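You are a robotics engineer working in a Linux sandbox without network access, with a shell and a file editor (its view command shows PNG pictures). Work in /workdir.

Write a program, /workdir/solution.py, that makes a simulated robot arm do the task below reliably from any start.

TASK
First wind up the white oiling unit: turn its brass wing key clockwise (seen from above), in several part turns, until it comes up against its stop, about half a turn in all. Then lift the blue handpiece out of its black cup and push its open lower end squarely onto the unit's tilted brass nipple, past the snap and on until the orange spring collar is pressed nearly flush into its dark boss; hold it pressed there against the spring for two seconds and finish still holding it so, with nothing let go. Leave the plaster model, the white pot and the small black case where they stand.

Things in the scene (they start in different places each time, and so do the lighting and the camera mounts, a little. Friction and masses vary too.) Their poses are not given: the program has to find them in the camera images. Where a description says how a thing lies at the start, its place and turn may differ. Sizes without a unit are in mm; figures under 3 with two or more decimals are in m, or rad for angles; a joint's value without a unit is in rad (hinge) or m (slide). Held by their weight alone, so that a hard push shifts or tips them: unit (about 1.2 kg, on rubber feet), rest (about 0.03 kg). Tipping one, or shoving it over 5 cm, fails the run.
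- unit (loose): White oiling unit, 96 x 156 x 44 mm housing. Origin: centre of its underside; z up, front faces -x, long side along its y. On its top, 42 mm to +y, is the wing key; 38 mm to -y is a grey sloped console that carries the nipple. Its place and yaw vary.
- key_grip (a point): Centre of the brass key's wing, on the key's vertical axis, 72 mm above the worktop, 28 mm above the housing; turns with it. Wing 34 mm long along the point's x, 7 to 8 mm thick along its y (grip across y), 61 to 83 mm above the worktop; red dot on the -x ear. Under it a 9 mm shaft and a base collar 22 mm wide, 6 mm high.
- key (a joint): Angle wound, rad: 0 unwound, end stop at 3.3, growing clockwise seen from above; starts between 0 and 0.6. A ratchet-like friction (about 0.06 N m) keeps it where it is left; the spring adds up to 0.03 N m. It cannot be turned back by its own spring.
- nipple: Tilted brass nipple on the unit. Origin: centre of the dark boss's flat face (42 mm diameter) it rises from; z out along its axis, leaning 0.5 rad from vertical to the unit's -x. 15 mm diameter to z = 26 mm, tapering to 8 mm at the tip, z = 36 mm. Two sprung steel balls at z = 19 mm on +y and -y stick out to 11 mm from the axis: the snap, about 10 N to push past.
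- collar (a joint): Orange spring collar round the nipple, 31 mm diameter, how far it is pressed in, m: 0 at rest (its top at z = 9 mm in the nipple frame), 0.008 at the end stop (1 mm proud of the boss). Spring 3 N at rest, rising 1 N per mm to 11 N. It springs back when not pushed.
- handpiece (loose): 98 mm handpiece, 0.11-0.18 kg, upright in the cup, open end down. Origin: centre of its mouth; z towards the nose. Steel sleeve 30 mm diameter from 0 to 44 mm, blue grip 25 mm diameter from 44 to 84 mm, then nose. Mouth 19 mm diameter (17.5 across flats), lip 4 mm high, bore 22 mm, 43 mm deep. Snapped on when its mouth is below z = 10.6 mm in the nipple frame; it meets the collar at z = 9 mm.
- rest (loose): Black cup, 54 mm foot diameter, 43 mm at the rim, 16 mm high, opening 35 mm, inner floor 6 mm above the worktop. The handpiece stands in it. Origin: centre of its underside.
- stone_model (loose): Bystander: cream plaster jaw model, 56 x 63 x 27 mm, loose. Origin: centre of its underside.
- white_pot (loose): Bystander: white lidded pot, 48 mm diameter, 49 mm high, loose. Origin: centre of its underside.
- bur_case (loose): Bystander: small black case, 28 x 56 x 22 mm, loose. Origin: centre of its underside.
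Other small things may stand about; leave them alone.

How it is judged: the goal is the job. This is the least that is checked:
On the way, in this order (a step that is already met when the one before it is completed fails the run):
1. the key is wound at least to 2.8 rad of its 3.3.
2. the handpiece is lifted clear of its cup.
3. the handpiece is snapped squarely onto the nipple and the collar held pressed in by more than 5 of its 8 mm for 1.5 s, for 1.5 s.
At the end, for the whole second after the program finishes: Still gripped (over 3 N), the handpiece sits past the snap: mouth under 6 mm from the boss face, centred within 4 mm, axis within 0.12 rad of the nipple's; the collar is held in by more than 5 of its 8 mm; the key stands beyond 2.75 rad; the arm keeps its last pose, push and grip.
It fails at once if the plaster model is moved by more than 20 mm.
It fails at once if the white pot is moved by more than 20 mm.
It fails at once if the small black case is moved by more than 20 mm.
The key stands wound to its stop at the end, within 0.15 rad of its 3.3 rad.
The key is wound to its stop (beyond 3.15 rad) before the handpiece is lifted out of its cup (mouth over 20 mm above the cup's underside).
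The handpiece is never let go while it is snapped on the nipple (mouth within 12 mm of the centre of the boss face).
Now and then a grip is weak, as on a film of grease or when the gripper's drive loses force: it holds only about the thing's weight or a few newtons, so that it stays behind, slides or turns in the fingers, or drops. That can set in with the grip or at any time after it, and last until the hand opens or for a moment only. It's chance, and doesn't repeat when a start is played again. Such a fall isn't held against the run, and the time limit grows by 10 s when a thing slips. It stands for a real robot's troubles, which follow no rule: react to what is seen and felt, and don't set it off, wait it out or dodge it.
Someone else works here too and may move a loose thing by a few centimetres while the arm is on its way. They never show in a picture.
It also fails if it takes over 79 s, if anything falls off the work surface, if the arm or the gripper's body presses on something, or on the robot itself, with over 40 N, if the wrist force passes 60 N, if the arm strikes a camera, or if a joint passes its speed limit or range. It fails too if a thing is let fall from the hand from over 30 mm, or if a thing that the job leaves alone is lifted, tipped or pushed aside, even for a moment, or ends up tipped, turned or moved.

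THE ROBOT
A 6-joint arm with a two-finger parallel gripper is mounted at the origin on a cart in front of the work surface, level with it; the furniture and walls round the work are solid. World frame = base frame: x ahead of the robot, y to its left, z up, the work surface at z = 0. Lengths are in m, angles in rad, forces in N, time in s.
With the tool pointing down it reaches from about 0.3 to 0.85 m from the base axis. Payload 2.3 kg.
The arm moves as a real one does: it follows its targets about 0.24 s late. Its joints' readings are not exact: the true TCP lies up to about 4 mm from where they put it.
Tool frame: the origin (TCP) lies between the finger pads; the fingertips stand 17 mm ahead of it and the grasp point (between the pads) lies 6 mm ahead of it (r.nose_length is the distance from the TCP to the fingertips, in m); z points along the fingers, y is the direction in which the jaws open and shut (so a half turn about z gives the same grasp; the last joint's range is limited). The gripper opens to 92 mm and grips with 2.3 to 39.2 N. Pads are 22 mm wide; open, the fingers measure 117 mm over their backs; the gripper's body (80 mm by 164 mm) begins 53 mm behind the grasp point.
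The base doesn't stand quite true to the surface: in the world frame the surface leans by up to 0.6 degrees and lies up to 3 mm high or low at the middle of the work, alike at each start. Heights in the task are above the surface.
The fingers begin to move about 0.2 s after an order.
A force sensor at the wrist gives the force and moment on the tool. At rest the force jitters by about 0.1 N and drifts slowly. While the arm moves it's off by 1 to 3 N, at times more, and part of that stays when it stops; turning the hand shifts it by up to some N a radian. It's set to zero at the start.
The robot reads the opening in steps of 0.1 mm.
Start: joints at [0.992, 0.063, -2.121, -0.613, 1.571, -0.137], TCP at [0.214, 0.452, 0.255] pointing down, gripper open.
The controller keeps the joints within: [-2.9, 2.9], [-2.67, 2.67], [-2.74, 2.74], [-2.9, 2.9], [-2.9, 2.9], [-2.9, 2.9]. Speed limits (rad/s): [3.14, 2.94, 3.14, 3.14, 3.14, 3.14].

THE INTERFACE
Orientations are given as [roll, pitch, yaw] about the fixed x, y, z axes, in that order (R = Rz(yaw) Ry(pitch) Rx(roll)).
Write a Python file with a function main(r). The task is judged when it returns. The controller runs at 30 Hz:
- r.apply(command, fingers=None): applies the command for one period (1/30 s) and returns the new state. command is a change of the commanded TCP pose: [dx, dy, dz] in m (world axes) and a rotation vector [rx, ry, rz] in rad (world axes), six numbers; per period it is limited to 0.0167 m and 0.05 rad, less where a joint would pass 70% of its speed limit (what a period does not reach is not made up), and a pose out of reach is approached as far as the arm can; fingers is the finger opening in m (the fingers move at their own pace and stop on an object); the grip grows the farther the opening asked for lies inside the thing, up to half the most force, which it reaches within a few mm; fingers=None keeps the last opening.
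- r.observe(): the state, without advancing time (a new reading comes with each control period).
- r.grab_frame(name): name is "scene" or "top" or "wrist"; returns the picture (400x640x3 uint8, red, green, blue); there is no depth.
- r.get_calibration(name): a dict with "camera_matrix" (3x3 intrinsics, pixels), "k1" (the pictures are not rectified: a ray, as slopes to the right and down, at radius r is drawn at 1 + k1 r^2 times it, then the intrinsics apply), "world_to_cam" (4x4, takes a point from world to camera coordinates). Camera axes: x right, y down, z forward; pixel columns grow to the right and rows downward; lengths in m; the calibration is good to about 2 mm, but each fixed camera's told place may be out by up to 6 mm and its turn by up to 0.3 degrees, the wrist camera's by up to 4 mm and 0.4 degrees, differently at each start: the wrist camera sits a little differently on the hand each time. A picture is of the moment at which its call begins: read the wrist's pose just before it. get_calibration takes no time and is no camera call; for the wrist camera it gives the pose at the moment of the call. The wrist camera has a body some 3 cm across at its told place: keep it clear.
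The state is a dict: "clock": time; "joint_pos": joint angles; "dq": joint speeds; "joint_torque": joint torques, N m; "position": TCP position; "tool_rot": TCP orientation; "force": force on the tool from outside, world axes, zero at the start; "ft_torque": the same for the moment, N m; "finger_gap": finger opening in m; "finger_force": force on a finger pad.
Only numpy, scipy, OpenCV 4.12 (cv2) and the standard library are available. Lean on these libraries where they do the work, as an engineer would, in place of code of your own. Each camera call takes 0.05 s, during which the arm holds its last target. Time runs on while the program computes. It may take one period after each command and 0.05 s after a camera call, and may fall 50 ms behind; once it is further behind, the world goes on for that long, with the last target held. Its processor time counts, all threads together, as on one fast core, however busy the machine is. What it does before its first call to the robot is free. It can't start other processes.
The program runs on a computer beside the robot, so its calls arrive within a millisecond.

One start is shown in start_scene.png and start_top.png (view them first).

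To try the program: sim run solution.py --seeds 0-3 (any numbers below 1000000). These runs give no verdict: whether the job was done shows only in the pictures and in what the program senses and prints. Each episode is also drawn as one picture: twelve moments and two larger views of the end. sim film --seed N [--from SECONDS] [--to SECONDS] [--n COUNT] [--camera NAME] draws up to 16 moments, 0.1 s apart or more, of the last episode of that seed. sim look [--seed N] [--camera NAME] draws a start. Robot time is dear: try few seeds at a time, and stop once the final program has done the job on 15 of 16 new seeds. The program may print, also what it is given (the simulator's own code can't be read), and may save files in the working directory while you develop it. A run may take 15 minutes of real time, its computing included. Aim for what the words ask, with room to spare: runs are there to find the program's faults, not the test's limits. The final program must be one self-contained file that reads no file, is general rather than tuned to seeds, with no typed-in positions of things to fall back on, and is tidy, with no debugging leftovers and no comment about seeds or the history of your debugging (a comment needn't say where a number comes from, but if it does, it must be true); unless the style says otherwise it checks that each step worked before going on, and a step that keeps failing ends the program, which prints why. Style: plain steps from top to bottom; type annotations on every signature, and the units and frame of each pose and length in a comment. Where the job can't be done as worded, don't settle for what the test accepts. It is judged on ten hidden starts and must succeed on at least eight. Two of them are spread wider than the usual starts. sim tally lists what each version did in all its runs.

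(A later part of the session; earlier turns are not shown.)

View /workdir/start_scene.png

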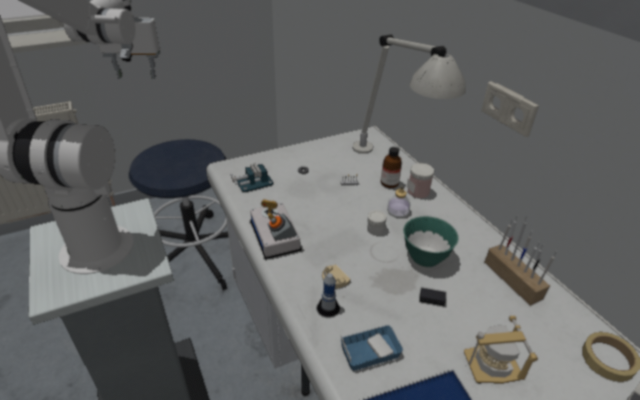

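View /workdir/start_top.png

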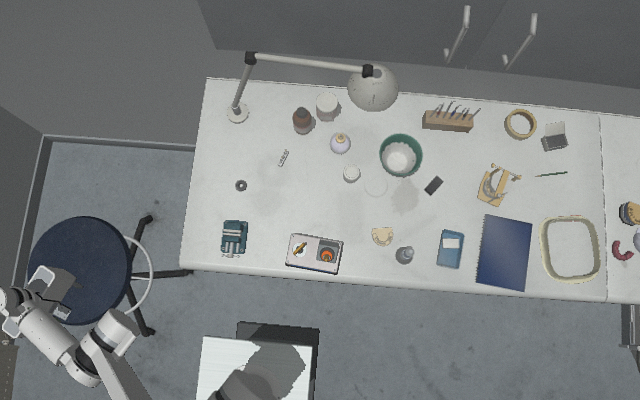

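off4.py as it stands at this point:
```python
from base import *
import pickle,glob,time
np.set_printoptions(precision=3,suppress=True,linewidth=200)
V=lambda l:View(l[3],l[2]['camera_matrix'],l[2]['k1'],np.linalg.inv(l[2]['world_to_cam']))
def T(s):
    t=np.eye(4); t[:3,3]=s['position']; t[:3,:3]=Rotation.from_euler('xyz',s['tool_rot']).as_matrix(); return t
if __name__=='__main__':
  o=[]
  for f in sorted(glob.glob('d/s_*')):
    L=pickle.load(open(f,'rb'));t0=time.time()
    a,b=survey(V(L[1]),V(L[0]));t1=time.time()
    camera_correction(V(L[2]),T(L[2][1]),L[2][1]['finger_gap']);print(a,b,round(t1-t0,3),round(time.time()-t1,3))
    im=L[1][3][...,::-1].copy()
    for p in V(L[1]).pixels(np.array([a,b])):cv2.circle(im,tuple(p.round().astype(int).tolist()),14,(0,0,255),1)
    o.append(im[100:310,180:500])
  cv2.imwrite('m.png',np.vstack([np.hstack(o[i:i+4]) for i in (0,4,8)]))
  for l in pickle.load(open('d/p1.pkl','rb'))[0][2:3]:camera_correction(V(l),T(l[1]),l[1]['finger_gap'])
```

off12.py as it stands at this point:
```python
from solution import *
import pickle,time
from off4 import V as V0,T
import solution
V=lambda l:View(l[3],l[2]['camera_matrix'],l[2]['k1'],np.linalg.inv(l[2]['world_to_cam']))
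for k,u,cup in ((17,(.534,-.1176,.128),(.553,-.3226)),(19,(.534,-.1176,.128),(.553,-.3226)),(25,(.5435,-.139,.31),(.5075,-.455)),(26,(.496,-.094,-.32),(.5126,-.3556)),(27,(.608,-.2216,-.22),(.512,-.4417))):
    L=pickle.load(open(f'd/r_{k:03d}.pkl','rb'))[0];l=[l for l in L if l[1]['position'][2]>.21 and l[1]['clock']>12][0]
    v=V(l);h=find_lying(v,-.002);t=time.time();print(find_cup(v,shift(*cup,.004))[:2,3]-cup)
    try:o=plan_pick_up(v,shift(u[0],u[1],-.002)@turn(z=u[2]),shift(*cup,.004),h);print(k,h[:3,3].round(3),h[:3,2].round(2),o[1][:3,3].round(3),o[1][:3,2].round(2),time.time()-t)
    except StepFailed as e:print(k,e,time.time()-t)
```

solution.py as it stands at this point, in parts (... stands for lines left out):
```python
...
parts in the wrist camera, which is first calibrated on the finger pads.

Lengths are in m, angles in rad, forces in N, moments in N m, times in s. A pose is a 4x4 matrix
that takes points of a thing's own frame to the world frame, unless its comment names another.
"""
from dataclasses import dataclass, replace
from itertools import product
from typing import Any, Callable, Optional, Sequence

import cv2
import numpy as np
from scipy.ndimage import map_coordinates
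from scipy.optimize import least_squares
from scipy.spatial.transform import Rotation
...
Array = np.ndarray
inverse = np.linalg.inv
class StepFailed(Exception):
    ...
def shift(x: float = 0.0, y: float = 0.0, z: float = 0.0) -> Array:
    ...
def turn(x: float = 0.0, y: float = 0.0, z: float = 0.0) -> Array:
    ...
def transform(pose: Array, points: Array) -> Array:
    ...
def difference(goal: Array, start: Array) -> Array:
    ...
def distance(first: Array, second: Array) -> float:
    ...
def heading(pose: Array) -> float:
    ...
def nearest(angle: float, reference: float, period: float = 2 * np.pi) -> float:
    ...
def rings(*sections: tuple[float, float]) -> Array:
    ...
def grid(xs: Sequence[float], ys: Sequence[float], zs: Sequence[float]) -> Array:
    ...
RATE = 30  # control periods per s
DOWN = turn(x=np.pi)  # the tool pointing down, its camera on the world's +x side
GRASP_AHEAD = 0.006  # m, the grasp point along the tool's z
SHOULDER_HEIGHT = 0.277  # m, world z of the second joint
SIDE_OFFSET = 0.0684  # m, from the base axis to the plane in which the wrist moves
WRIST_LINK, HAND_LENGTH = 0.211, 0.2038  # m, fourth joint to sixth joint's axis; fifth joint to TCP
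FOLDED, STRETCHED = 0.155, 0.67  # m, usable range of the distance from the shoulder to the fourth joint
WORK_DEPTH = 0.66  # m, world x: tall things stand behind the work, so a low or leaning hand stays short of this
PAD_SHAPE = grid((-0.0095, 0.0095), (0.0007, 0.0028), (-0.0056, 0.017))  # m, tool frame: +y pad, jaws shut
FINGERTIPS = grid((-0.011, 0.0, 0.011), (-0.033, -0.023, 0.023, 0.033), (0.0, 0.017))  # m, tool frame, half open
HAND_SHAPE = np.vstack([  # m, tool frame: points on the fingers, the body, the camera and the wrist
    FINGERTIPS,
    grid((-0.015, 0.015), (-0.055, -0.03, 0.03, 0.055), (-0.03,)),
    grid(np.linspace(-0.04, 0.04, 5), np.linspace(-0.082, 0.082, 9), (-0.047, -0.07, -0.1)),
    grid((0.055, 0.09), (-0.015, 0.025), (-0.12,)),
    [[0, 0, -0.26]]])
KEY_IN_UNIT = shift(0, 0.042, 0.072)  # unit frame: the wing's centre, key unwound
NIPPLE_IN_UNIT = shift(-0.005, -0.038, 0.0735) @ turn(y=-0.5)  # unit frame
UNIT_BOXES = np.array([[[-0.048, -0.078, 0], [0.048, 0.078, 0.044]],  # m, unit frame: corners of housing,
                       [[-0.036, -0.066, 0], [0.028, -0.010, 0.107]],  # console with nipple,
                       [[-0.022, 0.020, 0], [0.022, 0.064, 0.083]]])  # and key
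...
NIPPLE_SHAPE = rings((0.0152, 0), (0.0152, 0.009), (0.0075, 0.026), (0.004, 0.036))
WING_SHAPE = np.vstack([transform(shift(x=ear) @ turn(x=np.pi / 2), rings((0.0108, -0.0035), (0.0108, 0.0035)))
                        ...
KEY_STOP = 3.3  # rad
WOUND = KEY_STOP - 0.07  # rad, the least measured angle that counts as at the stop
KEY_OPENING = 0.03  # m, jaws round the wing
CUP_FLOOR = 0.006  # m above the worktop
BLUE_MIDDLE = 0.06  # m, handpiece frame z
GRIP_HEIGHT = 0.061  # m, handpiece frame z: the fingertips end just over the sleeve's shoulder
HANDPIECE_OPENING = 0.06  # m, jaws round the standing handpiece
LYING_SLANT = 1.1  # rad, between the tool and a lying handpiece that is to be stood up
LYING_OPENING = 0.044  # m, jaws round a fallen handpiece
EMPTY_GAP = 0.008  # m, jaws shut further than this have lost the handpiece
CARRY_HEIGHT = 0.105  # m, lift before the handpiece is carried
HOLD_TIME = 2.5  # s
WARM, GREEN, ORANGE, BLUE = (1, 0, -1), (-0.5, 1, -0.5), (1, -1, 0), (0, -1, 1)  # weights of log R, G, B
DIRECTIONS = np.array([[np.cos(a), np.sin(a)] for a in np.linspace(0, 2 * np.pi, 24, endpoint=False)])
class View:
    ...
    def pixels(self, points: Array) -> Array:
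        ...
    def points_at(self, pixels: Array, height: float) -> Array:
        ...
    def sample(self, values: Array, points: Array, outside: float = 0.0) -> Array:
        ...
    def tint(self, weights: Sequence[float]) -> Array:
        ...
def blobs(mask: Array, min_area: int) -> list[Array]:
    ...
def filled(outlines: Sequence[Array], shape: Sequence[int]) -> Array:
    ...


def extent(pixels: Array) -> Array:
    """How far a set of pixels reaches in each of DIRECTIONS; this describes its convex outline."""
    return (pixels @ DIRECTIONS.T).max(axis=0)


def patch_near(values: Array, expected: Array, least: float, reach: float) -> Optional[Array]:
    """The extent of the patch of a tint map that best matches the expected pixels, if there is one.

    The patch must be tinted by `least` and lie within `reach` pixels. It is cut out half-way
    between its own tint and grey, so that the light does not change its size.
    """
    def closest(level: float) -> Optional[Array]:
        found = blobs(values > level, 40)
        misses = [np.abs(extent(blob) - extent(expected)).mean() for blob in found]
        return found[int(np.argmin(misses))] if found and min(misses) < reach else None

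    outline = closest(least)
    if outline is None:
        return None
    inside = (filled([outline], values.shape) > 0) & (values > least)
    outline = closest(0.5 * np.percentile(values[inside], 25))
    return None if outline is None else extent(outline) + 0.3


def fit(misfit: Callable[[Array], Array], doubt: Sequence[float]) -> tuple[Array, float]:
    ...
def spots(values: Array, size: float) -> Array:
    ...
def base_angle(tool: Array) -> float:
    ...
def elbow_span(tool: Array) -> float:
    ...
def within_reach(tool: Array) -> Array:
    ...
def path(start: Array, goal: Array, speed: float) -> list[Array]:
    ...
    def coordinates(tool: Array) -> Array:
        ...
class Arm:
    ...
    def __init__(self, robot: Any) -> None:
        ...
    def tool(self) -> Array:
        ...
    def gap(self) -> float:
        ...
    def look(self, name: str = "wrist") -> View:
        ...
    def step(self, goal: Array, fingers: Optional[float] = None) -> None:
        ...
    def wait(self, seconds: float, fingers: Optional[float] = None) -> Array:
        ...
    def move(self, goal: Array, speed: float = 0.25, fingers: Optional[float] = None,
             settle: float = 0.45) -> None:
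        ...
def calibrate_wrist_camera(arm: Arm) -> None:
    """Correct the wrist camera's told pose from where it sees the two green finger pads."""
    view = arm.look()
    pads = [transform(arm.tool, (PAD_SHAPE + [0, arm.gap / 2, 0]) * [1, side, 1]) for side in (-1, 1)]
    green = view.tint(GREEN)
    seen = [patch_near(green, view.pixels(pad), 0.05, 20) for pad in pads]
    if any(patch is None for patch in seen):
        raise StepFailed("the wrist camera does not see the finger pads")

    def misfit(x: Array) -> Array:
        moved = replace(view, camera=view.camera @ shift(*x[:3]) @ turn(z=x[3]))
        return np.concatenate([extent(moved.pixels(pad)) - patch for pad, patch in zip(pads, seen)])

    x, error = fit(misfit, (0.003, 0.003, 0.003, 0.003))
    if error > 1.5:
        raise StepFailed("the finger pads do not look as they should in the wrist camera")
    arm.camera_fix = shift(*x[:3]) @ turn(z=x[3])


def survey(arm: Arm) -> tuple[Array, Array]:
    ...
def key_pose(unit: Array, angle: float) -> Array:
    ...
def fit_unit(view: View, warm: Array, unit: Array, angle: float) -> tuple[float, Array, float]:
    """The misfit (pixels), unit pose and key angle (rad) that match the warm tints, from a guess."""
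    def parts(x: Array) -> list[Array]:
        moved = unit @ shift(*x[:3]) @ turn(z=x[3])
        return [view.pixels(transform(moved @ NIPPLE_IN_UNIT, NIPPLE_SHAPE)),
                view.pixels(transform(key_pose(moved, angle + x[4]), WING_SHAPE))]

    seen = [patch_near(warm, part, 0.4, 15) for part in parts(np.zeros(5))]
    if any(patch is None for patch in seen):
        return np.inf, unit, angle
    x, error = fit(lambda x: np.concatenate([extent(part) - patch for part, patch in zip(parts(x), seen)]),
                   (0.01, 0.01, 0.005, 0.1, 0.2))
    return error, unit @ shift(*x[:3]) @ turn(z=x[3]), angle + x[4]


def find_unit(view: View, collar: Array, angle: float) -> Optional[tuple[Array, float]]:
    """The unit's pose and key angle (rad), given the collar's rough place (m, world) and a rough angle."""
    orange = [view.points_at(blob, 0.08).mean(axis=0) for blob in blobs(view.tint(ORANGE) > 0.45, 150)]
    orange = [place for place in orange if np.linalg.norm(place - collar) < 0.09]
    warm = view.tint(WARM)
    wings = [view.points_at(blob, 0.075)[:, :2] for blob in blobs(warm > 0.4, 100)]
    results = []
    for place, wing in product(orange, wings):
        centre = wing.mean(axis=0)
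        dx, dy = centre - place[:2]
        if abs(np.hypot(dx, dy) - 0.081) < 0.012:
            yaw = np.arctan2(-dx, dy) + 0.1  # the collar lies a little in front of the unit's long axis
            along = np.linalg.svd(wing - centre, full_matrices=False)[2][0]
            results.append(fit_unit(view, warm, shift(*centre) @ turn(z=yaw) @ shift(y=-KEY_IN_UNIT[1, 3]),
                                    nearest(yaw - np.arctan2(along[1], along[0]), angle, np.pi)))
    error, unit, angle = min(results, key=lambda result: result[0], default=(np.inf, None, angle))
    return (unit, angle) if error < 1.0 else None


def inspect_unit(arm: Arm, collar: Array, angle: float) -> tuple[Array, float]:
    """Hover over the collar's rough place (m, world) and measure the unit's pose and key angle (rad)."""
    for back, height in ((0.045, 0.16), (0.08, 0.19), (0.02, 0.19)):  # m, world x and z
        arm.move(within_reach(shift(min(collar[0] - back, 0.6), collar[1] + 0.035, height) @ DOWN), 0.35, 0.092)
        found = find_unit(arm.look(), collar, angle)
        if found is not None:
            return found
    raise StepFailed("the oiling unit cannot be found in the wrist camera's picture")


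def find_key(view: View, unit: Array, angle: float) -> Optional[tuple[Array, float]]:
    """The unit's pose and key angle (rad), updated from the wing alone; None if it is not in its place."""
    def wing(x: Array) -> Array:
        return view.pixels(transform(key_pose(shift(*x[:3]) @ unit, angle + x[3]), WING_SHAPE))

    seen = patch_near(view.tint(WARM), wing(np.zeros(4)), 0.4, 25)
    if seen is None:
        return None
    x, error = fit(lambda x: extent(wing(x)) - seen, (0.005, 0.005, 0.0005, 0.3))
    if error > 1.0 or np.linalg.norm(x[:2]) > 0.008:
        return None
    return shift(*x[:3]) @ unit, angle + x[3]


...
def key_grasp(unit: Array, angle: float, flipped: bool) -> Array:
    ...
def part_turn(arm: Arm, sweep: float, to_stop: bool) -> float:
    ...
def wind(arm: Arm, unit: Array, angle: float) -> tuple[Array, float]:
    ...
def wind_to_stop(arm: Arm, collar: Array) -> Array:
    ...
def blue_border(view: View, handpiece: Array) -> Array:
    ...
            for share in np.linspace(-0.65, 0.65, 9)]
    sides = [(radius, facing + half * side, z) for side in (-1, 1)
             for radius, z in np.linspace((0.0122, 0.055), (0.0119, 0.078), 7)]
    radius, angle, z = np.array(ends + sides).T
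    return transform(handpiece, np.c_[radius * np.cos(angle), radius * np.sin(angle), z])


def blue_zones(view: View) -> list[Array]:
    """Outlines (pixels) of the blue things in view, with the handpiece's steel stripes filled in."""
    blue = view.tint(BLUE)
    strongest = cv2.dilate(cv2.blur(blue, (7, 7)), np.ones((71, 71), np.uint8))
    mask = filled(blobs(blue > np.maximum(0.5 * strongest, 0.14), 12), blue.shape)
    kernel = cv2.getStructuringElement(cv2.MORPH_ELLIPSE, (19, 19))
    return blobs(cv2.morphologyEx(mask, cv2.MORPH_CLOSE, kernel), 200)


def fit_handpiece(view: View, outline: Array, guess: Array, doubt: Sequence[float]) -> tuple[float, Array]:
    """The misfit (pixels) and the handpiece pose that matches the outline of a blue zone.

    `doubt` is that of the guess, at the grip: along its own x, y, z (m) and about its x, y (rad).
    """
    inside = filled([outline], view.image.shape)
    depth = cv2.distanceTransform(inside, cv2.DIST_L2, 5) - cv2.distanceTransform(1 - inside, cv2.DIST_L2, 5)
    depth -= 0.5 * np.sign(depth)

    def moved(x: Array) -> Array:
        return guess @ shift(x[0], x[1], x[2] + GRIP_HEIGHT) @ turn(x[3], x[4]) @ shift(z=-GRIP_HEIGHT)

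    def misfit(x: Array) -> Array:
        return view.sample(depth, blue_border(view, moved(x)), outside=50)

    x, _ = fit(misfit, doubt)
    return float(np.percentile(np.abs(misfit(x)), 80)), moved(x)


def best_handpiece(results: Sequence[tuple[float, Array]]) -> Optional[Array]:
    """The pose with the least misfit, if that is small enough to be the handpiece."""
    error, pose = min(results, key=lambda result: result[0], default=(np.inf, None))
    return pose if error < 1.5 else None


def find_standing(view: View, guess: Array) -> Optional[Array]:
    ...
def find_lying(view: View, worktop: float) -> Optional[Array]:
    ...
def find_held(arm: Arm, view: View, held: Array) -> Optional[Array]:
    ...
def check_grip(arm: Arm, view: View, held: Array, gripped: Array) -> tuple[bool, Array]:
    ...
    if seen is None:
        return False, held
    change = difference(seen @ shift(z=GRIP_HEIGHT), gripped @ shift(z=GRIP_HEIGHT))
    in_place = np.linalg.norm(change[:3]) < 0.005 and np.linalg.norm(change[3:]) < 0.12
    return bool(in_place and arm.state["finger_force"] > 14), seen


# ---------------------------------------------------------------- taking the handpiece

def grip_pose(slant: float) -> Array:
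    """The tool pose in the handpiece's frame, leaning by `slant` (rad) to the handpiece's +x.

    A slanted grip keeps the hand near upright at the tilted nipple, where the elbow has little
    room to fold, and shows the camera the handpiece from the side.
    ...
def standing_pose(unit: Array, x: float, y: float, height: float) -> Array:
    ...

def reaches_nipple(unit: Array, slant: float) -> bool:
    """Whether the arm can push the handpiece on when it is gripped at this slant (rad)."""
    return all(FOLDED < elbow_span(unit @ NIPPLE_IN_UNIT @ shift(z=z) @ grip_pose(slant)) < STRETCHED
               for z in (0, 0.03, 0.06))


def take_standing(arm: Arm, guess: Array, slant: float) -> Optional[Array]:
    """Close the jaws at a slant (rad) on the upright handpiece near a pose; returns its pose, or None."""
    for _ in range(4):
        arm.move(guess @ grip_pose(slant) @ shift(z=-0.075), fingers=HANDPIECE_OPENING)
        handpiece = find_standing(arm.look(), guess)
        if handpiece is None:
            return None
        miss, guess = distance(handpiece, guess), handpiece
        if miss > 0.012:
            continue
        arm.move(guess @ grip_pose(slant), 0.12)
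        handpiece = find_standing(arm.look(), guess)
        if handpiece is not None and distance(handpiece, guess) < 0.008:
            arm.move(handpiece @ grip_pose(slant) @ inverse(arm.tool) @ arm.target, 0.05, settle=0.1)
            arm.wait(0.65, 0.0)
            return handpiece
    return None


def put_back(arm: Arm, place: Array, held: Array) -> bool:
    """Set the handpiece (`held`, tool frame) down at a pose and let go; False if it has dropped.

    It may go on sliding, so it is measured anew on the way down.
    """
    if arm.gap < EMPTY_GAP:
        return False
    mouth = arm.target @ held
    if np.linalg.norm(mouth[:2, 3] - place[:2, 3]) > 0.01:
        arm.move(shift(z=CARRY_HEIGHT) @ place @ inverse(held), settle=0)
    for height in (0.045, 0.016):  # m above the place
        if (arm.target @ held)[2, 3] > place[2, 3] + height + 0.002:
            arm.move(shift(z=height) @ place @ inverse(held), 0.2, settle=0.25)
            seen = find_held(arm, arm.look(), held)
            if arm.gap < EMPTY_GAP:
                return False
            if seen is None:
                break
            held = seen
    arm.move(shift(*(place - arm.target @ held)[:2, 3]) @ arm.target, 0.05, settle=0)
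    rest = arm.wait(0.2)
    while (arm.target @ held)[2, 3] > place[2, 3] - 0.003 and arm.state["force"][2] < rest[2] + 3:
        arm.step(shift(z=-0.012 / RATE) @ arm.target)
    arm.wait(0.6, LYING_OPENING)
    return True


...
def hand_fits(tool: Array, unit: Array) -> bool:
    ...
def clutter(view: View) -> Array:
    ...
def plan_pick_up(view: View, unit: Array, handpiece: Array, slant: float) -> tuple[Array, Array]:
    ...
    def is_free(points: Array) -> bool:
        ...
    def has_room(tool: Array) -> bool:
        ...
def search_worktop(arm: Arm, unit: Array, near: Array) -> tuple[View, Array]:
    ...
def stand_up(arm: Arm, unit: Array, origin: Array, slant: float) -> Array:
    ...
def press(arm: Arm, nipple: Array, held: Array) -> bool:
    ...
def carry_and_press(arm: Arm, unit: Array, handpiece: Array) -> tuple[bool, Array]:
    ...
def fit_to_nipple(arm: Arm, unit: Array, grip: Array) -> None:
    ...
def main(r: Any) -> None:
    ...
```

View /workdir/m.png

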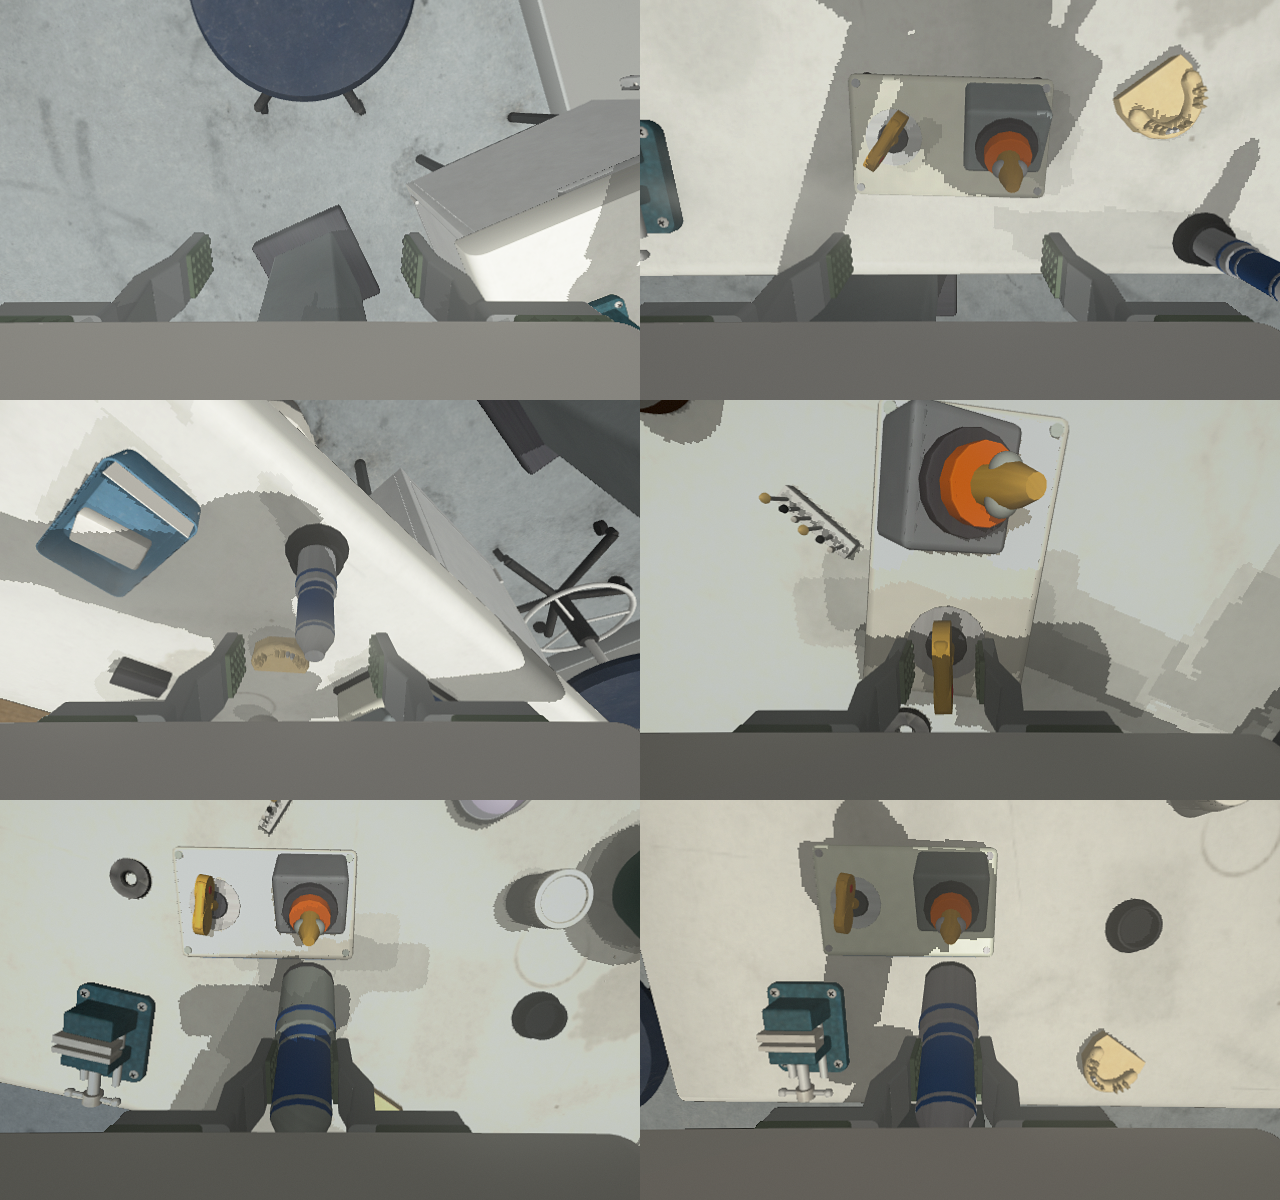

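```bash
cd /workdir; python3 - <<'E'
s=open('solution.py').read()
def rep(a,b,n=1):
    global s
    assert s.count(a)==n,(a,s.count(a)); s=s.replace(a,b)
def swap(a,b,new):
    global s
    i=s.index(a); j=s.index(b,i); s=s[:i]+new+s[j:]
rep("Callable, Optional","Callable, Iterable, Iterator, Optional")
swap('def blue_zones','def fit_handpiece','''def blue_zones(view: View) -> Iterator[Array]:
    """Outlines (pixels) of the blue things in view, with the handpiece's steel stripes filled in.

    Blue is cut out at half its strength nearby. Later outlines come from lower, more local
    cuts, for blue that is washed out by glare.
    """
    blue = view.tint(BLUE)
    kernel = cv2.getStructuringElement(cv2.MORPH_ELLIPSE, (19, 19))
    for nearby, least in ((71, 0.14), (25, 0.09), (13, 0.055)):  # pixels, tint
        strongest = cv2.dilate(cv2.blur(blue, (5, 5)), np.ones((nearby, nearby), np.uint8))
        mask = filled(blobs(blue > np.maximum(0.5 * strongest, least), 12), blue.shape)
        yield from blobs(cv2.morphologyEx(mask, cv2.MORPH_CLOSE, kernel), 200)


''')
swap('def best_handpiece','# ---------------------------------------------------------------- taking','''def best_handpiece(fits: Iterable[tuple[float, Array]]) -> Optional[Array]:
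    """The first pose that fits very well, or else the best one that fits well enough to be the handpiece."""
    least, best = 1.5, None  # pixels
    for error, pose in fits:
        if error < 0.7:
            return pose
        if error < least:
            least, best = error, pose
    return best


def find_standing(view: View, guess: Array) -> Optional[Array]:
    """The pose of the upright handpiece, within a few cm of the guess."""
    height = guess[2, 3] + BLUE_MIDDLE
    expected = view.points_at(view.pixels(blue_border(view, guess)), height).mean(axis=0)

    def fits() -> Iterator[tuple[float, Array]]:
        for outline in blue_zones(view):
            offset = view.points_at(outline, height).mean(axis=0) - expected
            if np.linalg.norm(offset) < 0.1:
                error, pose = fit_handpiece(view, outline, shift(*offset) @ guess, (0.01, 0.01, 0.001, 0.003, 0.003))
                if abs(pose[2, 3] - guess[2, 3]) < 0.009 and pose[2, 2] > np.cos(0.08):
                    yield error, pose

    return best_handpiece(fits())


def find_lying(view: View, worktop: float) -> Optional[Array]:
    """The pose (x axis up) of the handpiece lying on the worktop, whose world z (m) is given."""
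    blue = view.tint(BLUE)
    marks = np.array([[0.015, 0, 0.0405], [0.0125, 0, 0.074]])  # m, handpiece frame: a steel stripe, plain blue

    def fits() -> Iterator[tuple[float, Array]]:
        for outline in blue_zones(view):
            points = view.points_at(outline, worktop + 0.02)[:, :2]
            centre, size, _ = cv2.minAreaRect(points.astype(np.float32))
            if not (0.018 < min(size) < 0.045 and 0.04 < max(size) < 0.075):
                continue
            along = np.linalg.svd(points - points.mean(axis=0), full_matrices=False)[2][0]
            for yaw in np.arctan2(along[1], along[0]) + np.array([0, np.pi]):
                guess = shift(*centre, worktop + 0.015) @ turn(z=yaw) @ turn(y=-np.pi / 2) @ shift(z=-BLUE_MIDDLE)
                error, pose = fit_handpiece(view, outline, guess, (0.001, 0.01, 0.01, 0.2, 0.02))
                stripe, plain = view.sample(blue, transform(pose, marks))
                if stripe < 0.5 * plain:
                    yield error, pose

    return best_handpiece(fits())


def find_held(arm: Arm, view: View, held: Array) -> Optional[Array]:
    """The handpiece's pose in the tool frame, given the last known one; None if it is not seen in the jaws."""
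    tool = arm.tool
    guesses = [tool @ held @ shift(z=GRIP_HEIGHT) @ turn(y=swing) @ shift(z=slide - GRIP_HEIGHT)
               for swing, slide in ((0, 0), (0, -0.012), (0, -0.024), (0.4, 0), (0.4, -0.015))]  # rad, m

    def fits() -> Iterator[tuple[float, Array]]:
        for outline in blue_zones(view):
            for guess in guesses:
                if np.linalg.norm(view.pixels(blue_border(view, guess)).mean(axis=0) - outline.mean(axis=0)) > 60:
                    continue
                error, pose = fit_handpiece(view, outline, guess, (0.001, 0.001, 0.005, 0.01, 0.05))
                seen = inverse(tool) @ pose
                x, y, z = transform(inverse(seen), np.array([0, 0, GRASP_AHEAD]))  # m, handpiece frame
                if np.hypot(x, y) < 0.012 and 0.04 < z < 0.105 and seen[:3, 2] @ held[:3, 2] > np.cos(0.7):
                    yield error, seen

    return best_handpiece(fits()) if arm.gap > EMPTY_GAP else None


def check_grip(arm: Arm, view: View, held: Array, gripped: Array) -> tuple[bool, Array]:
    """Whether the handpiece is still firmly where it was `gripped`, and its pose now (all in the tool frame).

    If the picture does not show it, the jaws' feel decides and the last known pose, `held`, stands.
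    """
    seen = find_held(arm, view, held)
    held = held if seen is None else seen
    change = difference(held @ shift(z=GRIP_HEIGHT), gripped @ shift(z=GRIP_HEIGHT))
    in_place = np.linalg.norm(change[:3]) < 0.005 and np.linalg.norm(change[3:]) < 0.12
    return bool(in_place and 0.023 < arm.gap < 0.028 and arm.state["finger_force"] > 14), held


''')
swap('def take_standing','def put_back','''def take_standing(arm: Arm, guess: Array, slant: float) -> Optional[Array]:
    """Close the jaws at a slant (rad) on the upright handpiece near a pose; returns its pose, or None."""
    turns = [0.3, -0.6]  # rad, about the handpiece: other sides to look from if it is not seen
    for _ in range(5):
        arm.move(guess @ grip_pose(slant) @ shift(z=-0.075), fingers=HANDPIECE_OPENING)
        handpiece = find_standing(arm.look(), guess)
        if handpiece is not None:
            miss, guess = distance(handpiece, guess), handpiece
            if miss > 0.012:
                continue
            arm.move(guess @ grip_pose(slant), 0.12)
            handpiece = find_standing(arm.look(), guess)
        if handpiece is None:
            if not turns:
                break
            guess = guess @ turn(z=turns.pop(0))
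        elif distance(handpiece, guess) < 0.008:
            arm.move(handpiece @ grip_pose(slant) @ inverse(arm.tool) @ arm.target, 0.05, settle=0.1)
            arm.wait(0.65, 0.0)
            return handpiece
    return None


''')
open('solution.py','w').write(s)
E
cat > off15.py <<'E'
from solution import *
import solution,pickle,glob,time
from off4 import T
rng=np.random.default_rng(0)
class R:
    def __init__(s,L):s.L=L;s.i=0;s.g=None
    def observe(s):return s.L[s.i][1]
    def get_calibration(s,n):return s.L[s.i][2]
    def grab_frame(s,n):
        im=s.L[s.i][3];s.i=min(s.i+1,len(s.L)-1)
        if s.g is None:return im
        y,x=np.mgrid[:400,:640];g=s.g[2]*np.exp(-((x-s.g[0])**2+(y-s.g[1])**2)/2/s.g[3]**2)
        return np.clip(im*(1-g[...,None])+g[...,None]*230,0,255).astype(np.uint8)
def look(a,r,i,g=None):
    r.i=i;r.g=g;return a.look()
res={k:[] for k in ('cam','unit','key','stand','grasp','held')}
for k in [37]+list(range(5,15)):
    L=pickle.load(open(f'd/r_{k:03d}.pkl','rb'))[0];r=R(L);a=Arm(r);calibrate_wrist_camera(a);c,g=survey(a);fix=a.camera_fix
    u,an=find_unit(look(a,r,3),c,.3);G=standing_pose(u,g[0],g[1],.006)
    if k==37:
        print(find_standing(look(a,r,4),G)[:3],g,u[2,3]);continue
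    ii=[i for i in range(10,len(L)) if L[i][1]['finger_gap']>.05]
    h0=find_standing(look(a,r,ii[-2]),G);h1=find_standing(look(a,r,ii[-1]),h0);held=inverse(a.tool)@h1;held=find_held(a,look(a,r,ii[-1]+4),held)
    k0=find_key(look(a,r,5),u,an+(3.3-an)/3)
    gl=lambda x,y:(x+rng.normal()*25,y+rng.normal()*25,.5,35)
    for n in range(6):
        d=lambda p,q:np.nan if p is None else distance(p,q)*1000
        a.camera_fix=np.eye(4);r.i=0;r.g=gl(200 if n%2 else 405,265)
        try:calibrate_wrist_camera(a);res['cam'].append(d(a.camera_fix,fix))
        except StepFailed:res['cam'].append(np.nan)
        a.camera_fix=fix
        o=find_unit(look(a,r,3,gl(250 if n%2 else 370,145)),c,.3);res['unit'].append(d(o and o[0]@NIPPLE_IN_UNIT,u@NIPPLE_IN_UNIT))
        o=find_key(look(a,r,5,gl(305,265)),u,k0[1]);res['key'].append(d(o and o[0],k0[0]))
        res['stand'].append(d(find_standing(look(a,r,ii[-2],gl(305,205)),G),h0))
        res['grasp'].append(d(find_standing(look(a,r,ii[-1],gl(305,255)),h0),h1))
        res['held'].append(d(find_held(a,look(a,r,ii[-1]+4,gl(305,255)),held),held))
for k,v in res.items():v=np.array(v);print(k,len(v),'lost',np.isnan(v).sum(),'mm',np.nanpercentile(v,[50,90,100]).round(1))
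E
python3 off15.py
```

```text
[[-0.737  0.676  0.001  0.383]
 [-0.676 -0.737 -0.001 -0.418]
 [ 0.001 -0.001  1.     0.006]] [ 0.385 -0.42   0.064] -0.0007994443062769678
cam 60 lost 19 mm [0.4 1.  1.2]
unit 60 lost 24 mm [0.3 0.6 2.5]
key 60 lost 24 mm [ 0.4  4.4 21.9]
stand 60 lost 0 mm [1.2 3.  4.7]
grasp 60 lost 0 mm [0.4 0.9 1.4]
held 60 lost 0 mm [0.6 1.2 2.4]
```

```bash
cd /workdir; python3 - <<'E'
s=open('solution.py').read()
def rep(a,b,n=1):
    global s
    assert s.count(a)==n,(a,s.count(a)); s=s.replace(a,b)
def swap(a,b,new):
    global s
    i=s.index(a); j=s.index(b,i); s=s[:i]+new+s[j:]
swap('def patch_near','def fit(','''def patch_near(values: Array, expected: Array, usual: float, reach: float) -> Optional[Array]:
    """The extent of the patch of a tint map that best matches the expected pixels, if one lies within `reach` pixels.

    The patch is cut out at the `usual` level of tint, unless a lower cut matches its size
    clearly better, as happens when glare washes the colour out.
    """
    wanted = extent(expected)
    least, best = np.inf, None
    for level in usual * np.array([1.0, 0.7, 0.45, 0.28]):
        misses = [extent(blob) + 0.3 - wanted for blob in blobs(values > level, 40)]
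        miss = min(misses, key=lambda miss: np.abs(miss).mean(), default=None)
        if miss is not None and np.abs(miss).mean() < reach:
            wrong_size = abs(miss.mean())  # a shift or a turn leaves the mean extent as it is
            if wrong_size < least - 0.6:
                least, best = wrong_size, wanted + miss
    return best


''')
rep("patch_near(green, view.pixels(pad), 0.05, 20)","patch_near(green, view.pixels(pad), 0.075, 20)")
rep("patch_near(warm, part, 0.4, 15)","patch_near(warm, part, 0.5, 15)")
rep("wing(np.zeros(4)), 0.4, 25)","wing(np.zeros(4)), 0.5, 25)")
rep("np.linalg.norm(x[:2]) > 0.008:","np.linalg.norm(x[:2]) > 0.008 or abs(x[2]) > 0.004:")
swap('    orange = [view.points_at(blob, 0.08)','def inspect_unit','''    orange, warm = view.tint(ORANGE), view.tint(WARM)
    for level in (0.45, 0.22):  # the lower one is for colours washed out by glare
        collars = [view.points_at(blob, 0.08).mean(axis=0) for blob in blobs(orange > level, 150)]
        wings = [view.points_at(blob, 0.075)[:, :2] for blob in blobs(warm > level, 100)]
        for place, wing in product(collars, wings):
            centre = wing.mean(axis=0)
            dx, dy = centre - place[:2]
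            if np.linalg.norm(place - collar) > 0.09 or abs(np.hypot(dx, dy) - 0.081) > 0.012:
                continue
            yaw = np.arctan2(-dx, dy) + 0.1  # the collar lies a little in front of the unit's long axis
            along = np.linalg.svd(wing - centre, full_matrices=False)[2][0]
            error, unit, wound = fit_unit(view, warm, shift(*centre) @ turn(z=yaw) @ shift(y=-KEY_IN_UNIT[1, 3]),
                                          nearest(yaw - np.arctan2(along[1], along[0]), angle, np.pi))
            if error < 0.8 and abs(unit[2, 3]) < 0.015:
                return unit, wound
    return None


''')
open('solution.py','w').write(s)
E
python3 off15.py; cat > off16.py <<'E'
exec(open('off15.py').read().split('res={')[0])
for f in sorted(glob.glob('d/s_*'))[:12]:
    L=pickle.load(open(f,'rb'));r=R([L[2]]);a=Arm(r);calibrate_wrist_camera(a);print((a.camera_fix[:3,3]*1000).round(1),end='')
print()
for k in range(5,15):
    L=pickle.load(open(f'd/r_{k:03d}.pkl','rb'))[0];r=R(L);a=Arm(r);calibrate_wrist_camera(a);c,g=survey(a)
    u,an=find_unit(look(a,r,3),c,.3);u2,a2=find_unit(look(a,r,9),c,3.3);k2=find_key(look(a,r,8),u2,3.3);k1=find_key(look(a,r,4),u,an)
    i=[i for i in range(10,len(L)) if L[i][1]['finger_gap']>.05][-1]+4;u3,a3=find_unit(look(a,r,i),c,3.3)
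    print(k,(u[:3,3]*1e3).round(1),(u2[:3,3]*1e3).round(1),(u3[:3,3]*1e3).round(1),np.round([an,k1[1],a2,k2[1],a3],3))
E
python3 off16.py
```

```text
[[-0.737  0.676  0.001  0.383]
 [-0.676 -0.737 -0.    -0.418]
 [ 0.001 -0.001  1.     0.006]] [ 0.385 -0.42   0.064] -0.000831326884299927
cam 60 lost 1 mm [0.4 0.8 1.3]
unit 60 lost 3 mm [0.4 0.8 1. ]
key 60 lost 6 mm [0.8 2.5 4.8]
stand 60 lost 0 mm [1.2 3.  4.8]
grasp 60 lost 0 mm [0.5 0.9 1.4]
held 60 lost 0 mm [0.6 1.2 2.4]
[ 0.4 -1.5  5.4][ 2.7 -1.8  3.2][-0.1 -1.   3.6][ 2.7 -1.   3.6][ 1.9 -0.1  5.2][ 4.1 -2.3  0.1][ 0.1 -3.3  0.5][-0.6 -1.2  4.1][ 5.1 -0.8  5.2][ 0.7 -2.6  3. ][ 2.1 -3.3  4.2][2.  0.8 5.5]
5 [ 608.2 -221.7   -2.3] [ 608.  -221.    -2.2] [ 607.9 -220.5   -2.3] [0.325 0.329 3.322 3.315 3.316]
6 [423.3 -68.2  -0.5] [423.4 -67.8  -0.6] [423.3 -67.6  -0.6] [0.418 0.417 3.322 3.323 3.319]
7 [573.6 -11.3  -2. ] [573.7 -11.2  -1.7] [573.3 -10.7  -1.9] [0.092 0.094 3.328 3.323 3.314]
8 [ 483.7 -123.9   -0.7] [ 483.8 -123.6   -1. ] [ 483.4 -123.1   -2. ] [0.075 0.074 3.326 3.319 3.32 ]
9 [ 543.6 -139.    -1.2] [ 543.6 -138.3   -1.6] [ 543.1 -137.9   -2.2] [0.019 0.022 3.31  3.314 3.321]
10 [613.5 -34.   -2.1] [613.5 -33.7  -1.9] [613.1 -33.5  -2.4] [0.543 0.548 3.316 3.313 3.315]
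11 [ 534.2 -117.6   -1.6] [ 534.5 -117.4   -1.3] [ 534.1 -116.9   -1.6] [0.291 0.292 3.312 3.315 3.319]
12 [608.2   5.1  -2.2] [608.1   5.2  -1.8] [607.6   5.6  -2.6] [0.503 0.505 3.321 3.319 3.32 ]
13 [ 538.1 -206.    -2.9] [ 538.1 -205.6   -1.3] [ 537.9 -205.    -1.8] [0.364 0.358 3.313 3.319 3.322]
14 [495.9 -94.   -0.6] [495.7 -92.8  -0.7] [495.7 -92.4  -1.4] [0.044 0.044 3.317 3.315 3.318]
```

```bash
cd /workdir; awk 'length>120' solution.py; sim run solution.py --seeds 106,200-207 | grep -v -e '  printed:' -e drawn
```

```text
seed 106: ran (44.59 s, 1.32 s of it while the program computed)
  peaks (forces smoothed over 0.04 s; joint_speed as a share of its limit): {'wrist_N': 14.76, 'joint_speed': 0.42}
    The key is wound to its stop, at 3.32 rad.
    The handpiece is held pressed on with 15 N, its mouth 1.8 mm from the boss and its axis 0.01 rad off the nipple's.
seed 200: ran (63.15 s)
  peaks (forces smoothed over 0.04 s; joint_speed as a share of its limit): {'wrist_N': 13.05, 'joint_speed': 0.42}
    The key is wound to its stop, at 3.31 rad.
    The handpiece slipped; taking it again.
    The handpiece is held pressed on with 14 N, its mouth 2.8 mm from the boss and its axis 0.01 rad off the nipple's.
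seed 201: ran (43.08 s)
  peaks (forces smoothed over 0.04 s; joint_speed as a share of its limit): {'wrist_N': 15.11, 'joint_speed': 0.42}
    The key is wound to its stop, at 3.32 rad.
    The handpiece is held pressed on with 16 N, its mouth 2.2 mm from the boss and its axis 0.01 rad off the nipple's.
seed 202: ran (42.78 s)
  peaks (forces smoothed over 0.04 s; joint_speed as a share of its limit): {'wrist_N': 17.59, 'joint_speed': 0.44}
    The key is wound to its stop, at 3.32 rad.
    The handpiece is held pressed on with 19 N, its mouth 3.8 mm from the boss and its axis 0.01 rad off the nipple's.
seed 203: ran (42.58 s)
  peaks (forces smoothed over 0.04 s; joint_speed as a share of its limit): {'wrist_N': 14.12, 'joint_speed': 0.42}; upsets: ['unit was moved 23 mm at 2.3 s']
    The key is wound to its stop, at 3.31 rad.
    The handpiece is held pressed on with 15 N, its mouth 2.5 mm from the boss and its axis 0.00 rad off the nipple's.
seed 204: ran (43.18 s)
  peaks (forces smoothed over 0.04 s; joint_speed as a share of its limit): {'wrist_N': 13.3, 'joint_speed': 0.42}
    The key is wound to its stop, at 3.31 rad.
    The handpiece is held pressed on with 15 N, its mouth 4.3 mm from the boss and its axis 0.02 rad off the nipple's.
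seed 205: ran (43.02 s)
  peaks (forces smoothed over 0.04 s; joint_speed as a share of its limit): {'wrist_N': 12.96, 'joint_speed': 0.42}; upsets: ['unit was moved 21 mm at 2.5 s']
    The key is wound to its stop, at 3.32 rad.
    The handpiece is held pressed on with 14 N, its mouth 2.1 mm from the boss and its axis 0.00 rad off the nipple's.
seed 206: ran (42.82 s)
  peaks (forces smoothed over 0.04 s; joint_speed as a share of its limit): {'wrist_N': 13.28, 'joint_speed': 0.43}; upsets: ['unit was moved 22 mm at 2.6 s']
    The key is wound to its stop, at 3.31 rad.
    The handpiece is held pressed on with 15 N, its mouth 3.4 mm from the boss and its axis 0.01 rad off the nipple's.
seed 207: ran (43.17 s)
  peaks (forces smoothed over 0.04 s; joint_speed as a share of its limit): {'wrist_N': 13.29, 'joint_speed': 0.42}; upsets: ['unit was moved 16 mm at 2.0 s']
    The key is wound to its stop, at 3.32 rad.
    The handpiece is held pressed on with 14 N, its mouth 1.1 mm from the boss and its axis 0.01 rad off the nipple's.
9 run
```

```bash
cd /workdir; sim run solution.py --seeds 208-215 | grep -v -e '  printed:' -e drawn; sim tally | tail -3; python3 -c "
import cv2,glob,numpy as np
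o=[]
for s in range(200,216):
    im=cv2.imread(sorted(glob.glob(f'pics/film_*_{s}.png'))[-1])[675:,:600];c=im[90:330,120:420].copy();cv2.putText(c,str(s),(5,20),0,.6,(0,0,255),2);o.append(c)
cv2.imwrite('m.png',np.vstack([np.hstack(o[i:i+4]) for i in range(0,16,4)]))"; ls pics/film_*_200.png; cp pics/film_*_200.png m2.png
```

View /workdir/m.png

View /workdir/m2.png

```text
seed 208: ran (43.07 s)
  peaks (forces smoothed over 0.04 s; joint_speed as a share of its limit): {'wrist_N': 14.63, 'joint_speed': 0.42}
    The key is wound to its stop, at 3.32 rad.
    The handpiece is held pressed on with 15 N, its mouth 2.5 mm from the boss and its axis 0.01 rad off the nipple's.
seed 209: ran (42.08 s)
  peaks (forces smoothed over 0.04 s; joint_speed as a share of its limit): {'wrist_N': 14.5, 'joint_speed': 0.43}
    The key is wound to its stop, at 3.31 rad.
    The handpiece is held pressed on with 16 N, its mouth 3.7 mm from the boss and its axis 0.01 rad off the nipple's.
seed 210: ran (43.12 s)
  peaks (forces smoothed over 0.04 s; joint_speed as a share of its limit): {'wrist_N': 14.36, 'joint_speed': 0.43}; upsets: ['unit was moved 23 mm at 2.2 s']
    The key is wound to its stop, at 3.32 rad.
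    The handpiece is held pressed on with 15 N, its mouth 2.5 mm from the boss and its axis 0.00 rad off the nipple's.
seed 211: ran (43.02 s)
  peaks (forces smoothed over 0.04 s; joint_speed as a share of its limit): {'wrist_N': 14.38, 'joint_speed': 0.42}; upsets: ['unit was moved 22 mm at 2.4 s']
    The key is wound to its stop, at 3.32 rad.
    The handpiece is held pressed on with 15 N, its mouth 2.1 mm from the boss and its axis 0.00 rad off the nipple's.
seed 212: ran (42.78 s)
  peaks (forces smoothed over 0.04 s; joint_speed as a share of its limit): {'wrist_N': 13.65, 'joint_speed': 0.42}
    The key is wound to its stop, at 3.31 rad.
    The handpiece is held pressed on with 15 N, its mouth 3.7 mm from the boss and its axis 0.01 rad off the nipple's.
seed 213: ran (42.98 s)
  peaks (forces smoothed over 0.04 s; joint_speed as a share of its limit): {'wrist_N': 15.54, 'joint_speed': 0.42}
    The key is wound to its stop, at 3.32 rad.
    The handpiece is held pressed on with 16 N, its mouth 2.3 mm from the boss and its axis 0.00 rad off the nipple's.
seed 214: ran (44.92 s)
  peaks (forces smoothed over 0.04 s; joint_speed as a share of its limit): {'wrist_N': 12.56, 'joint_speed': 0.42}; upsets: ['unit was moved 24 mm at 2.5 s']
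    The key is wound to its stop, at 3.32 rad.
    The handpiece is held pressed on with 13 N, its mouth 3.1 mm from the boss and its axis 0.02 rad off the nipple's.
seed 215: ran (42.98 s)
  peaks (forces smoothed over 0.04 s; joint_speed as a share of its limit): {'wrist_N': 13.54, 'joint_speed': 0.42}; upsets: ['unit was moved 25 mm at 2.4 s']
    The key is wound to its stop, at 3.32 rad.
    The handpiece is held pressed on with 15 N, its mouth 1.7 mm from the boss and its axis 0.01 rad off the nipple's.
8 run
version 24, solution.py: 8 runs, on seeds 100-107; peak wrist force 16 N, highest fall 0 mm, largest shift of a thing to be left alone 0 mm
version 25, f_rec.py: 1 runs, on seeds 106; peak wrist force 1 N, highest fall 0 mm, largest shift of a thing to be left alone 0 mm
version 26, solution.py as it stands: 17 runs, on seeds 106,200-215; peak wrist force 18 N, highest fall 0 mm, largest shift of a thing to be left alone 0 mm
pics/film_87_200.png
```

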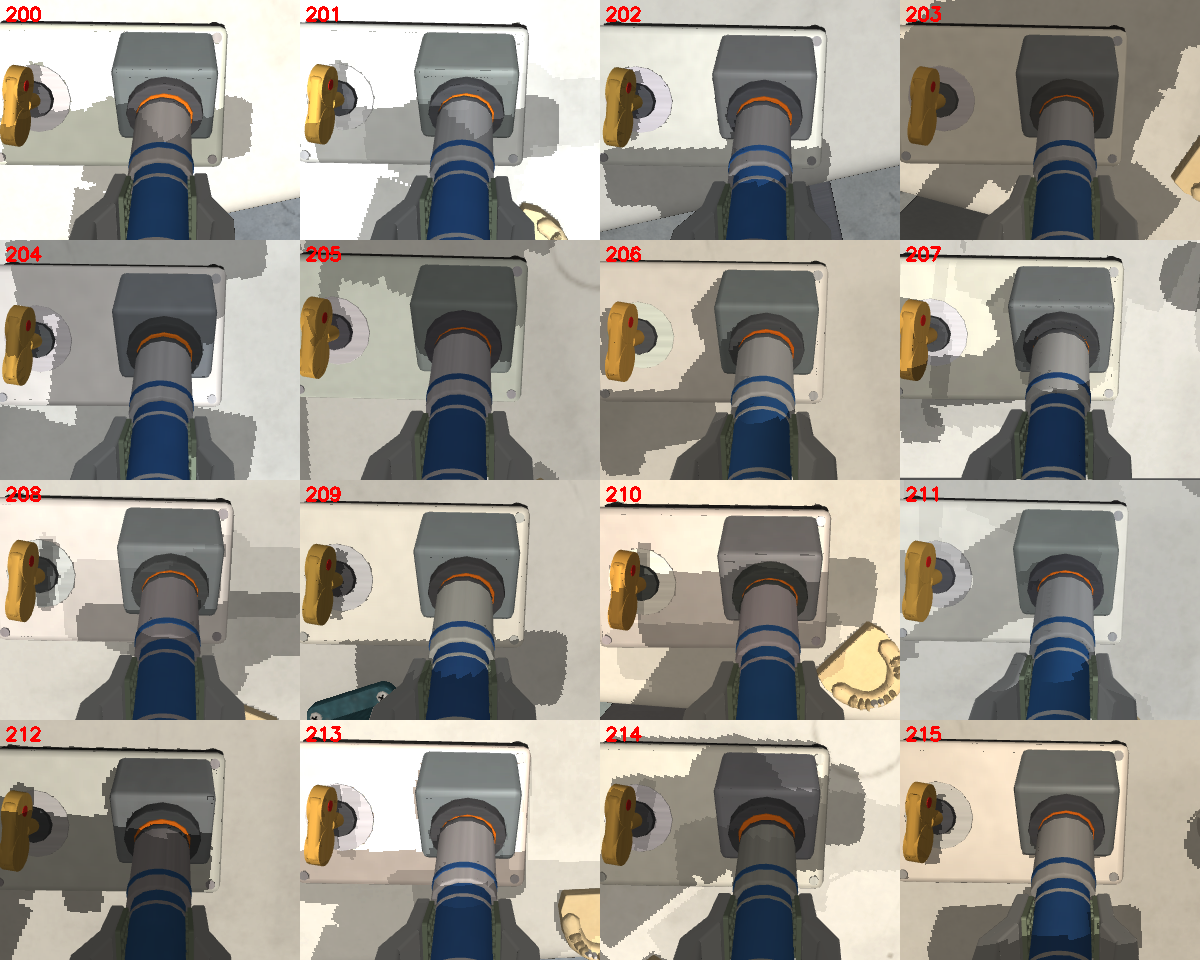

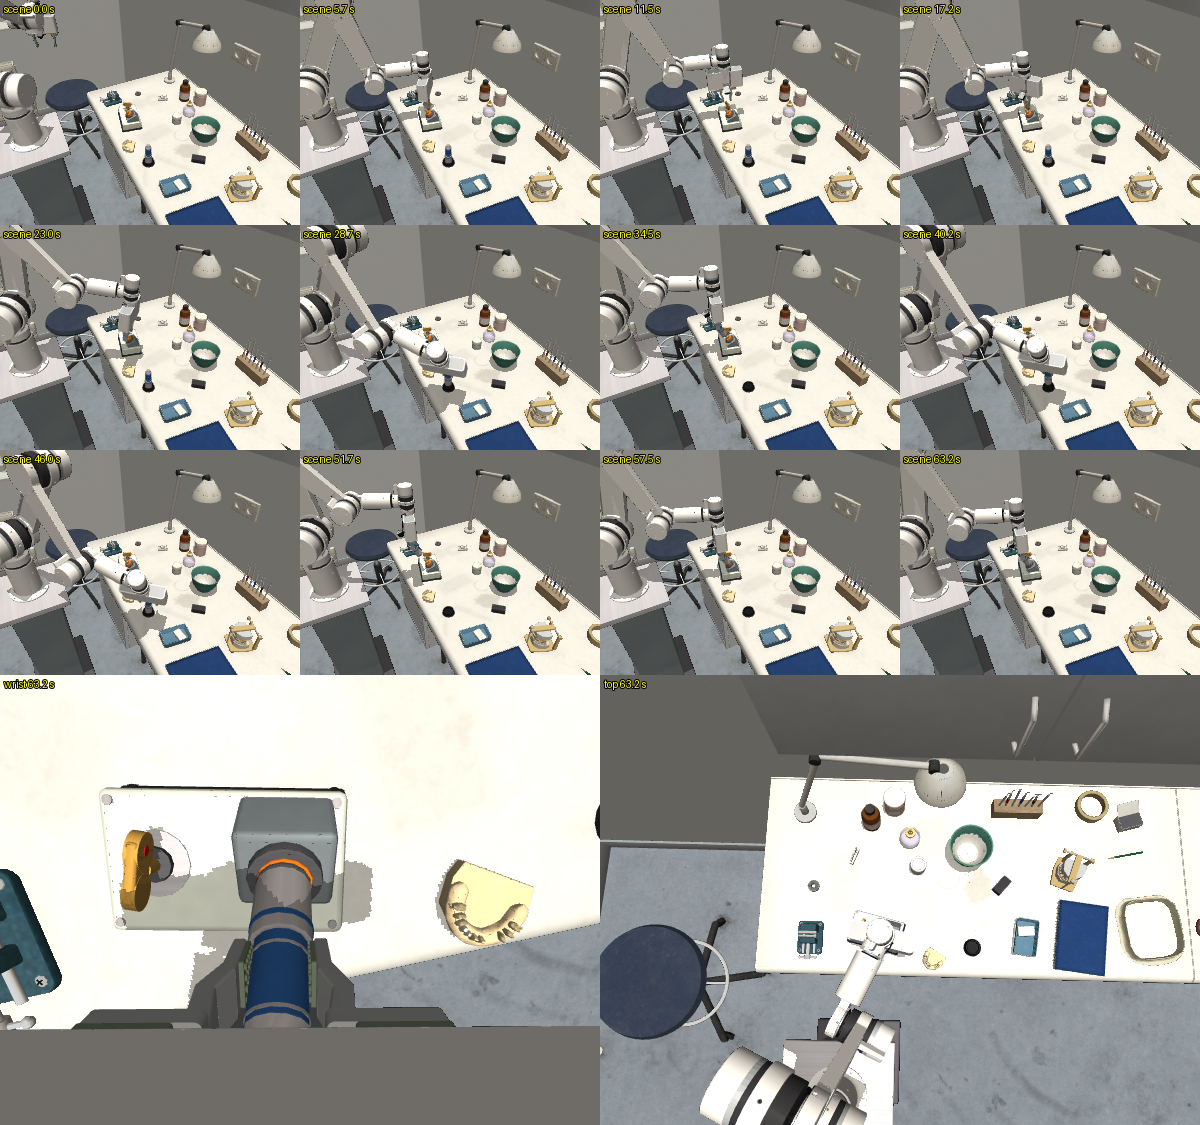

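```bash
cd /workdir; python3 - <<'E'
import ast,re
s=open('solution.py').read();t=ast.parse(s)
names=[n.name for n in ast.walk(t) if isinstance(n,ast.FunctionDef)]+re.findall(r'\b[A-Z][A-Z_]{3,}\b',s)+[a.name for n in ast.walk(t) if isinstance(n,ast.ImportFrom) for a in n.names]
print('unused',{n for n in names if len(re.findall(r'\b'+n+r'\b',s))<2})
print('unannotated',[n.name for n in ast.walk(t) if isinstance(n,ast.FunctionDef) and (n.returns is None or any(a.annotation is None and a.arg!='self' for a in n.args.args))])
E
grep -n -i -e seed -e 'open(' -e 'print(' solution.py; mkdir -p dev; mv $(ls *.py *.sh *.txt m*.png | grep -v solution.py) d dev/; rm -rf __pycache__; ls; sim tally | tail -1
```

```text
unused {'__init__', 'CHAIN_APPROX_NONE', 'RETR_EXTERNAL', 'MORPH_CLOSE', 'MORPH_ELLIPSE', 'main'}
unannotated []
485:            print(f"The key is wound to its stop, at {angle:.2f} rad.")
830:            print(f"The handpiece is held pressed on with {force[2]:.0f} N, its mouth {1000 * height:.1f} mm "
878:            print("The handpiece slipped; taking it again.")
881:        print("The handpiece has fallen; standing it up.")
897:        print(f"Stopped: {reason}.")
dev
pics
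solution.py
start_scene.png
start_top.png
version 26, solution.py as it stands: 17 runs, on seeds 106,200-215; peak wrist force 18 N, highest fall 0 mm, largest shift of a thing to be left alone 0 mm
```

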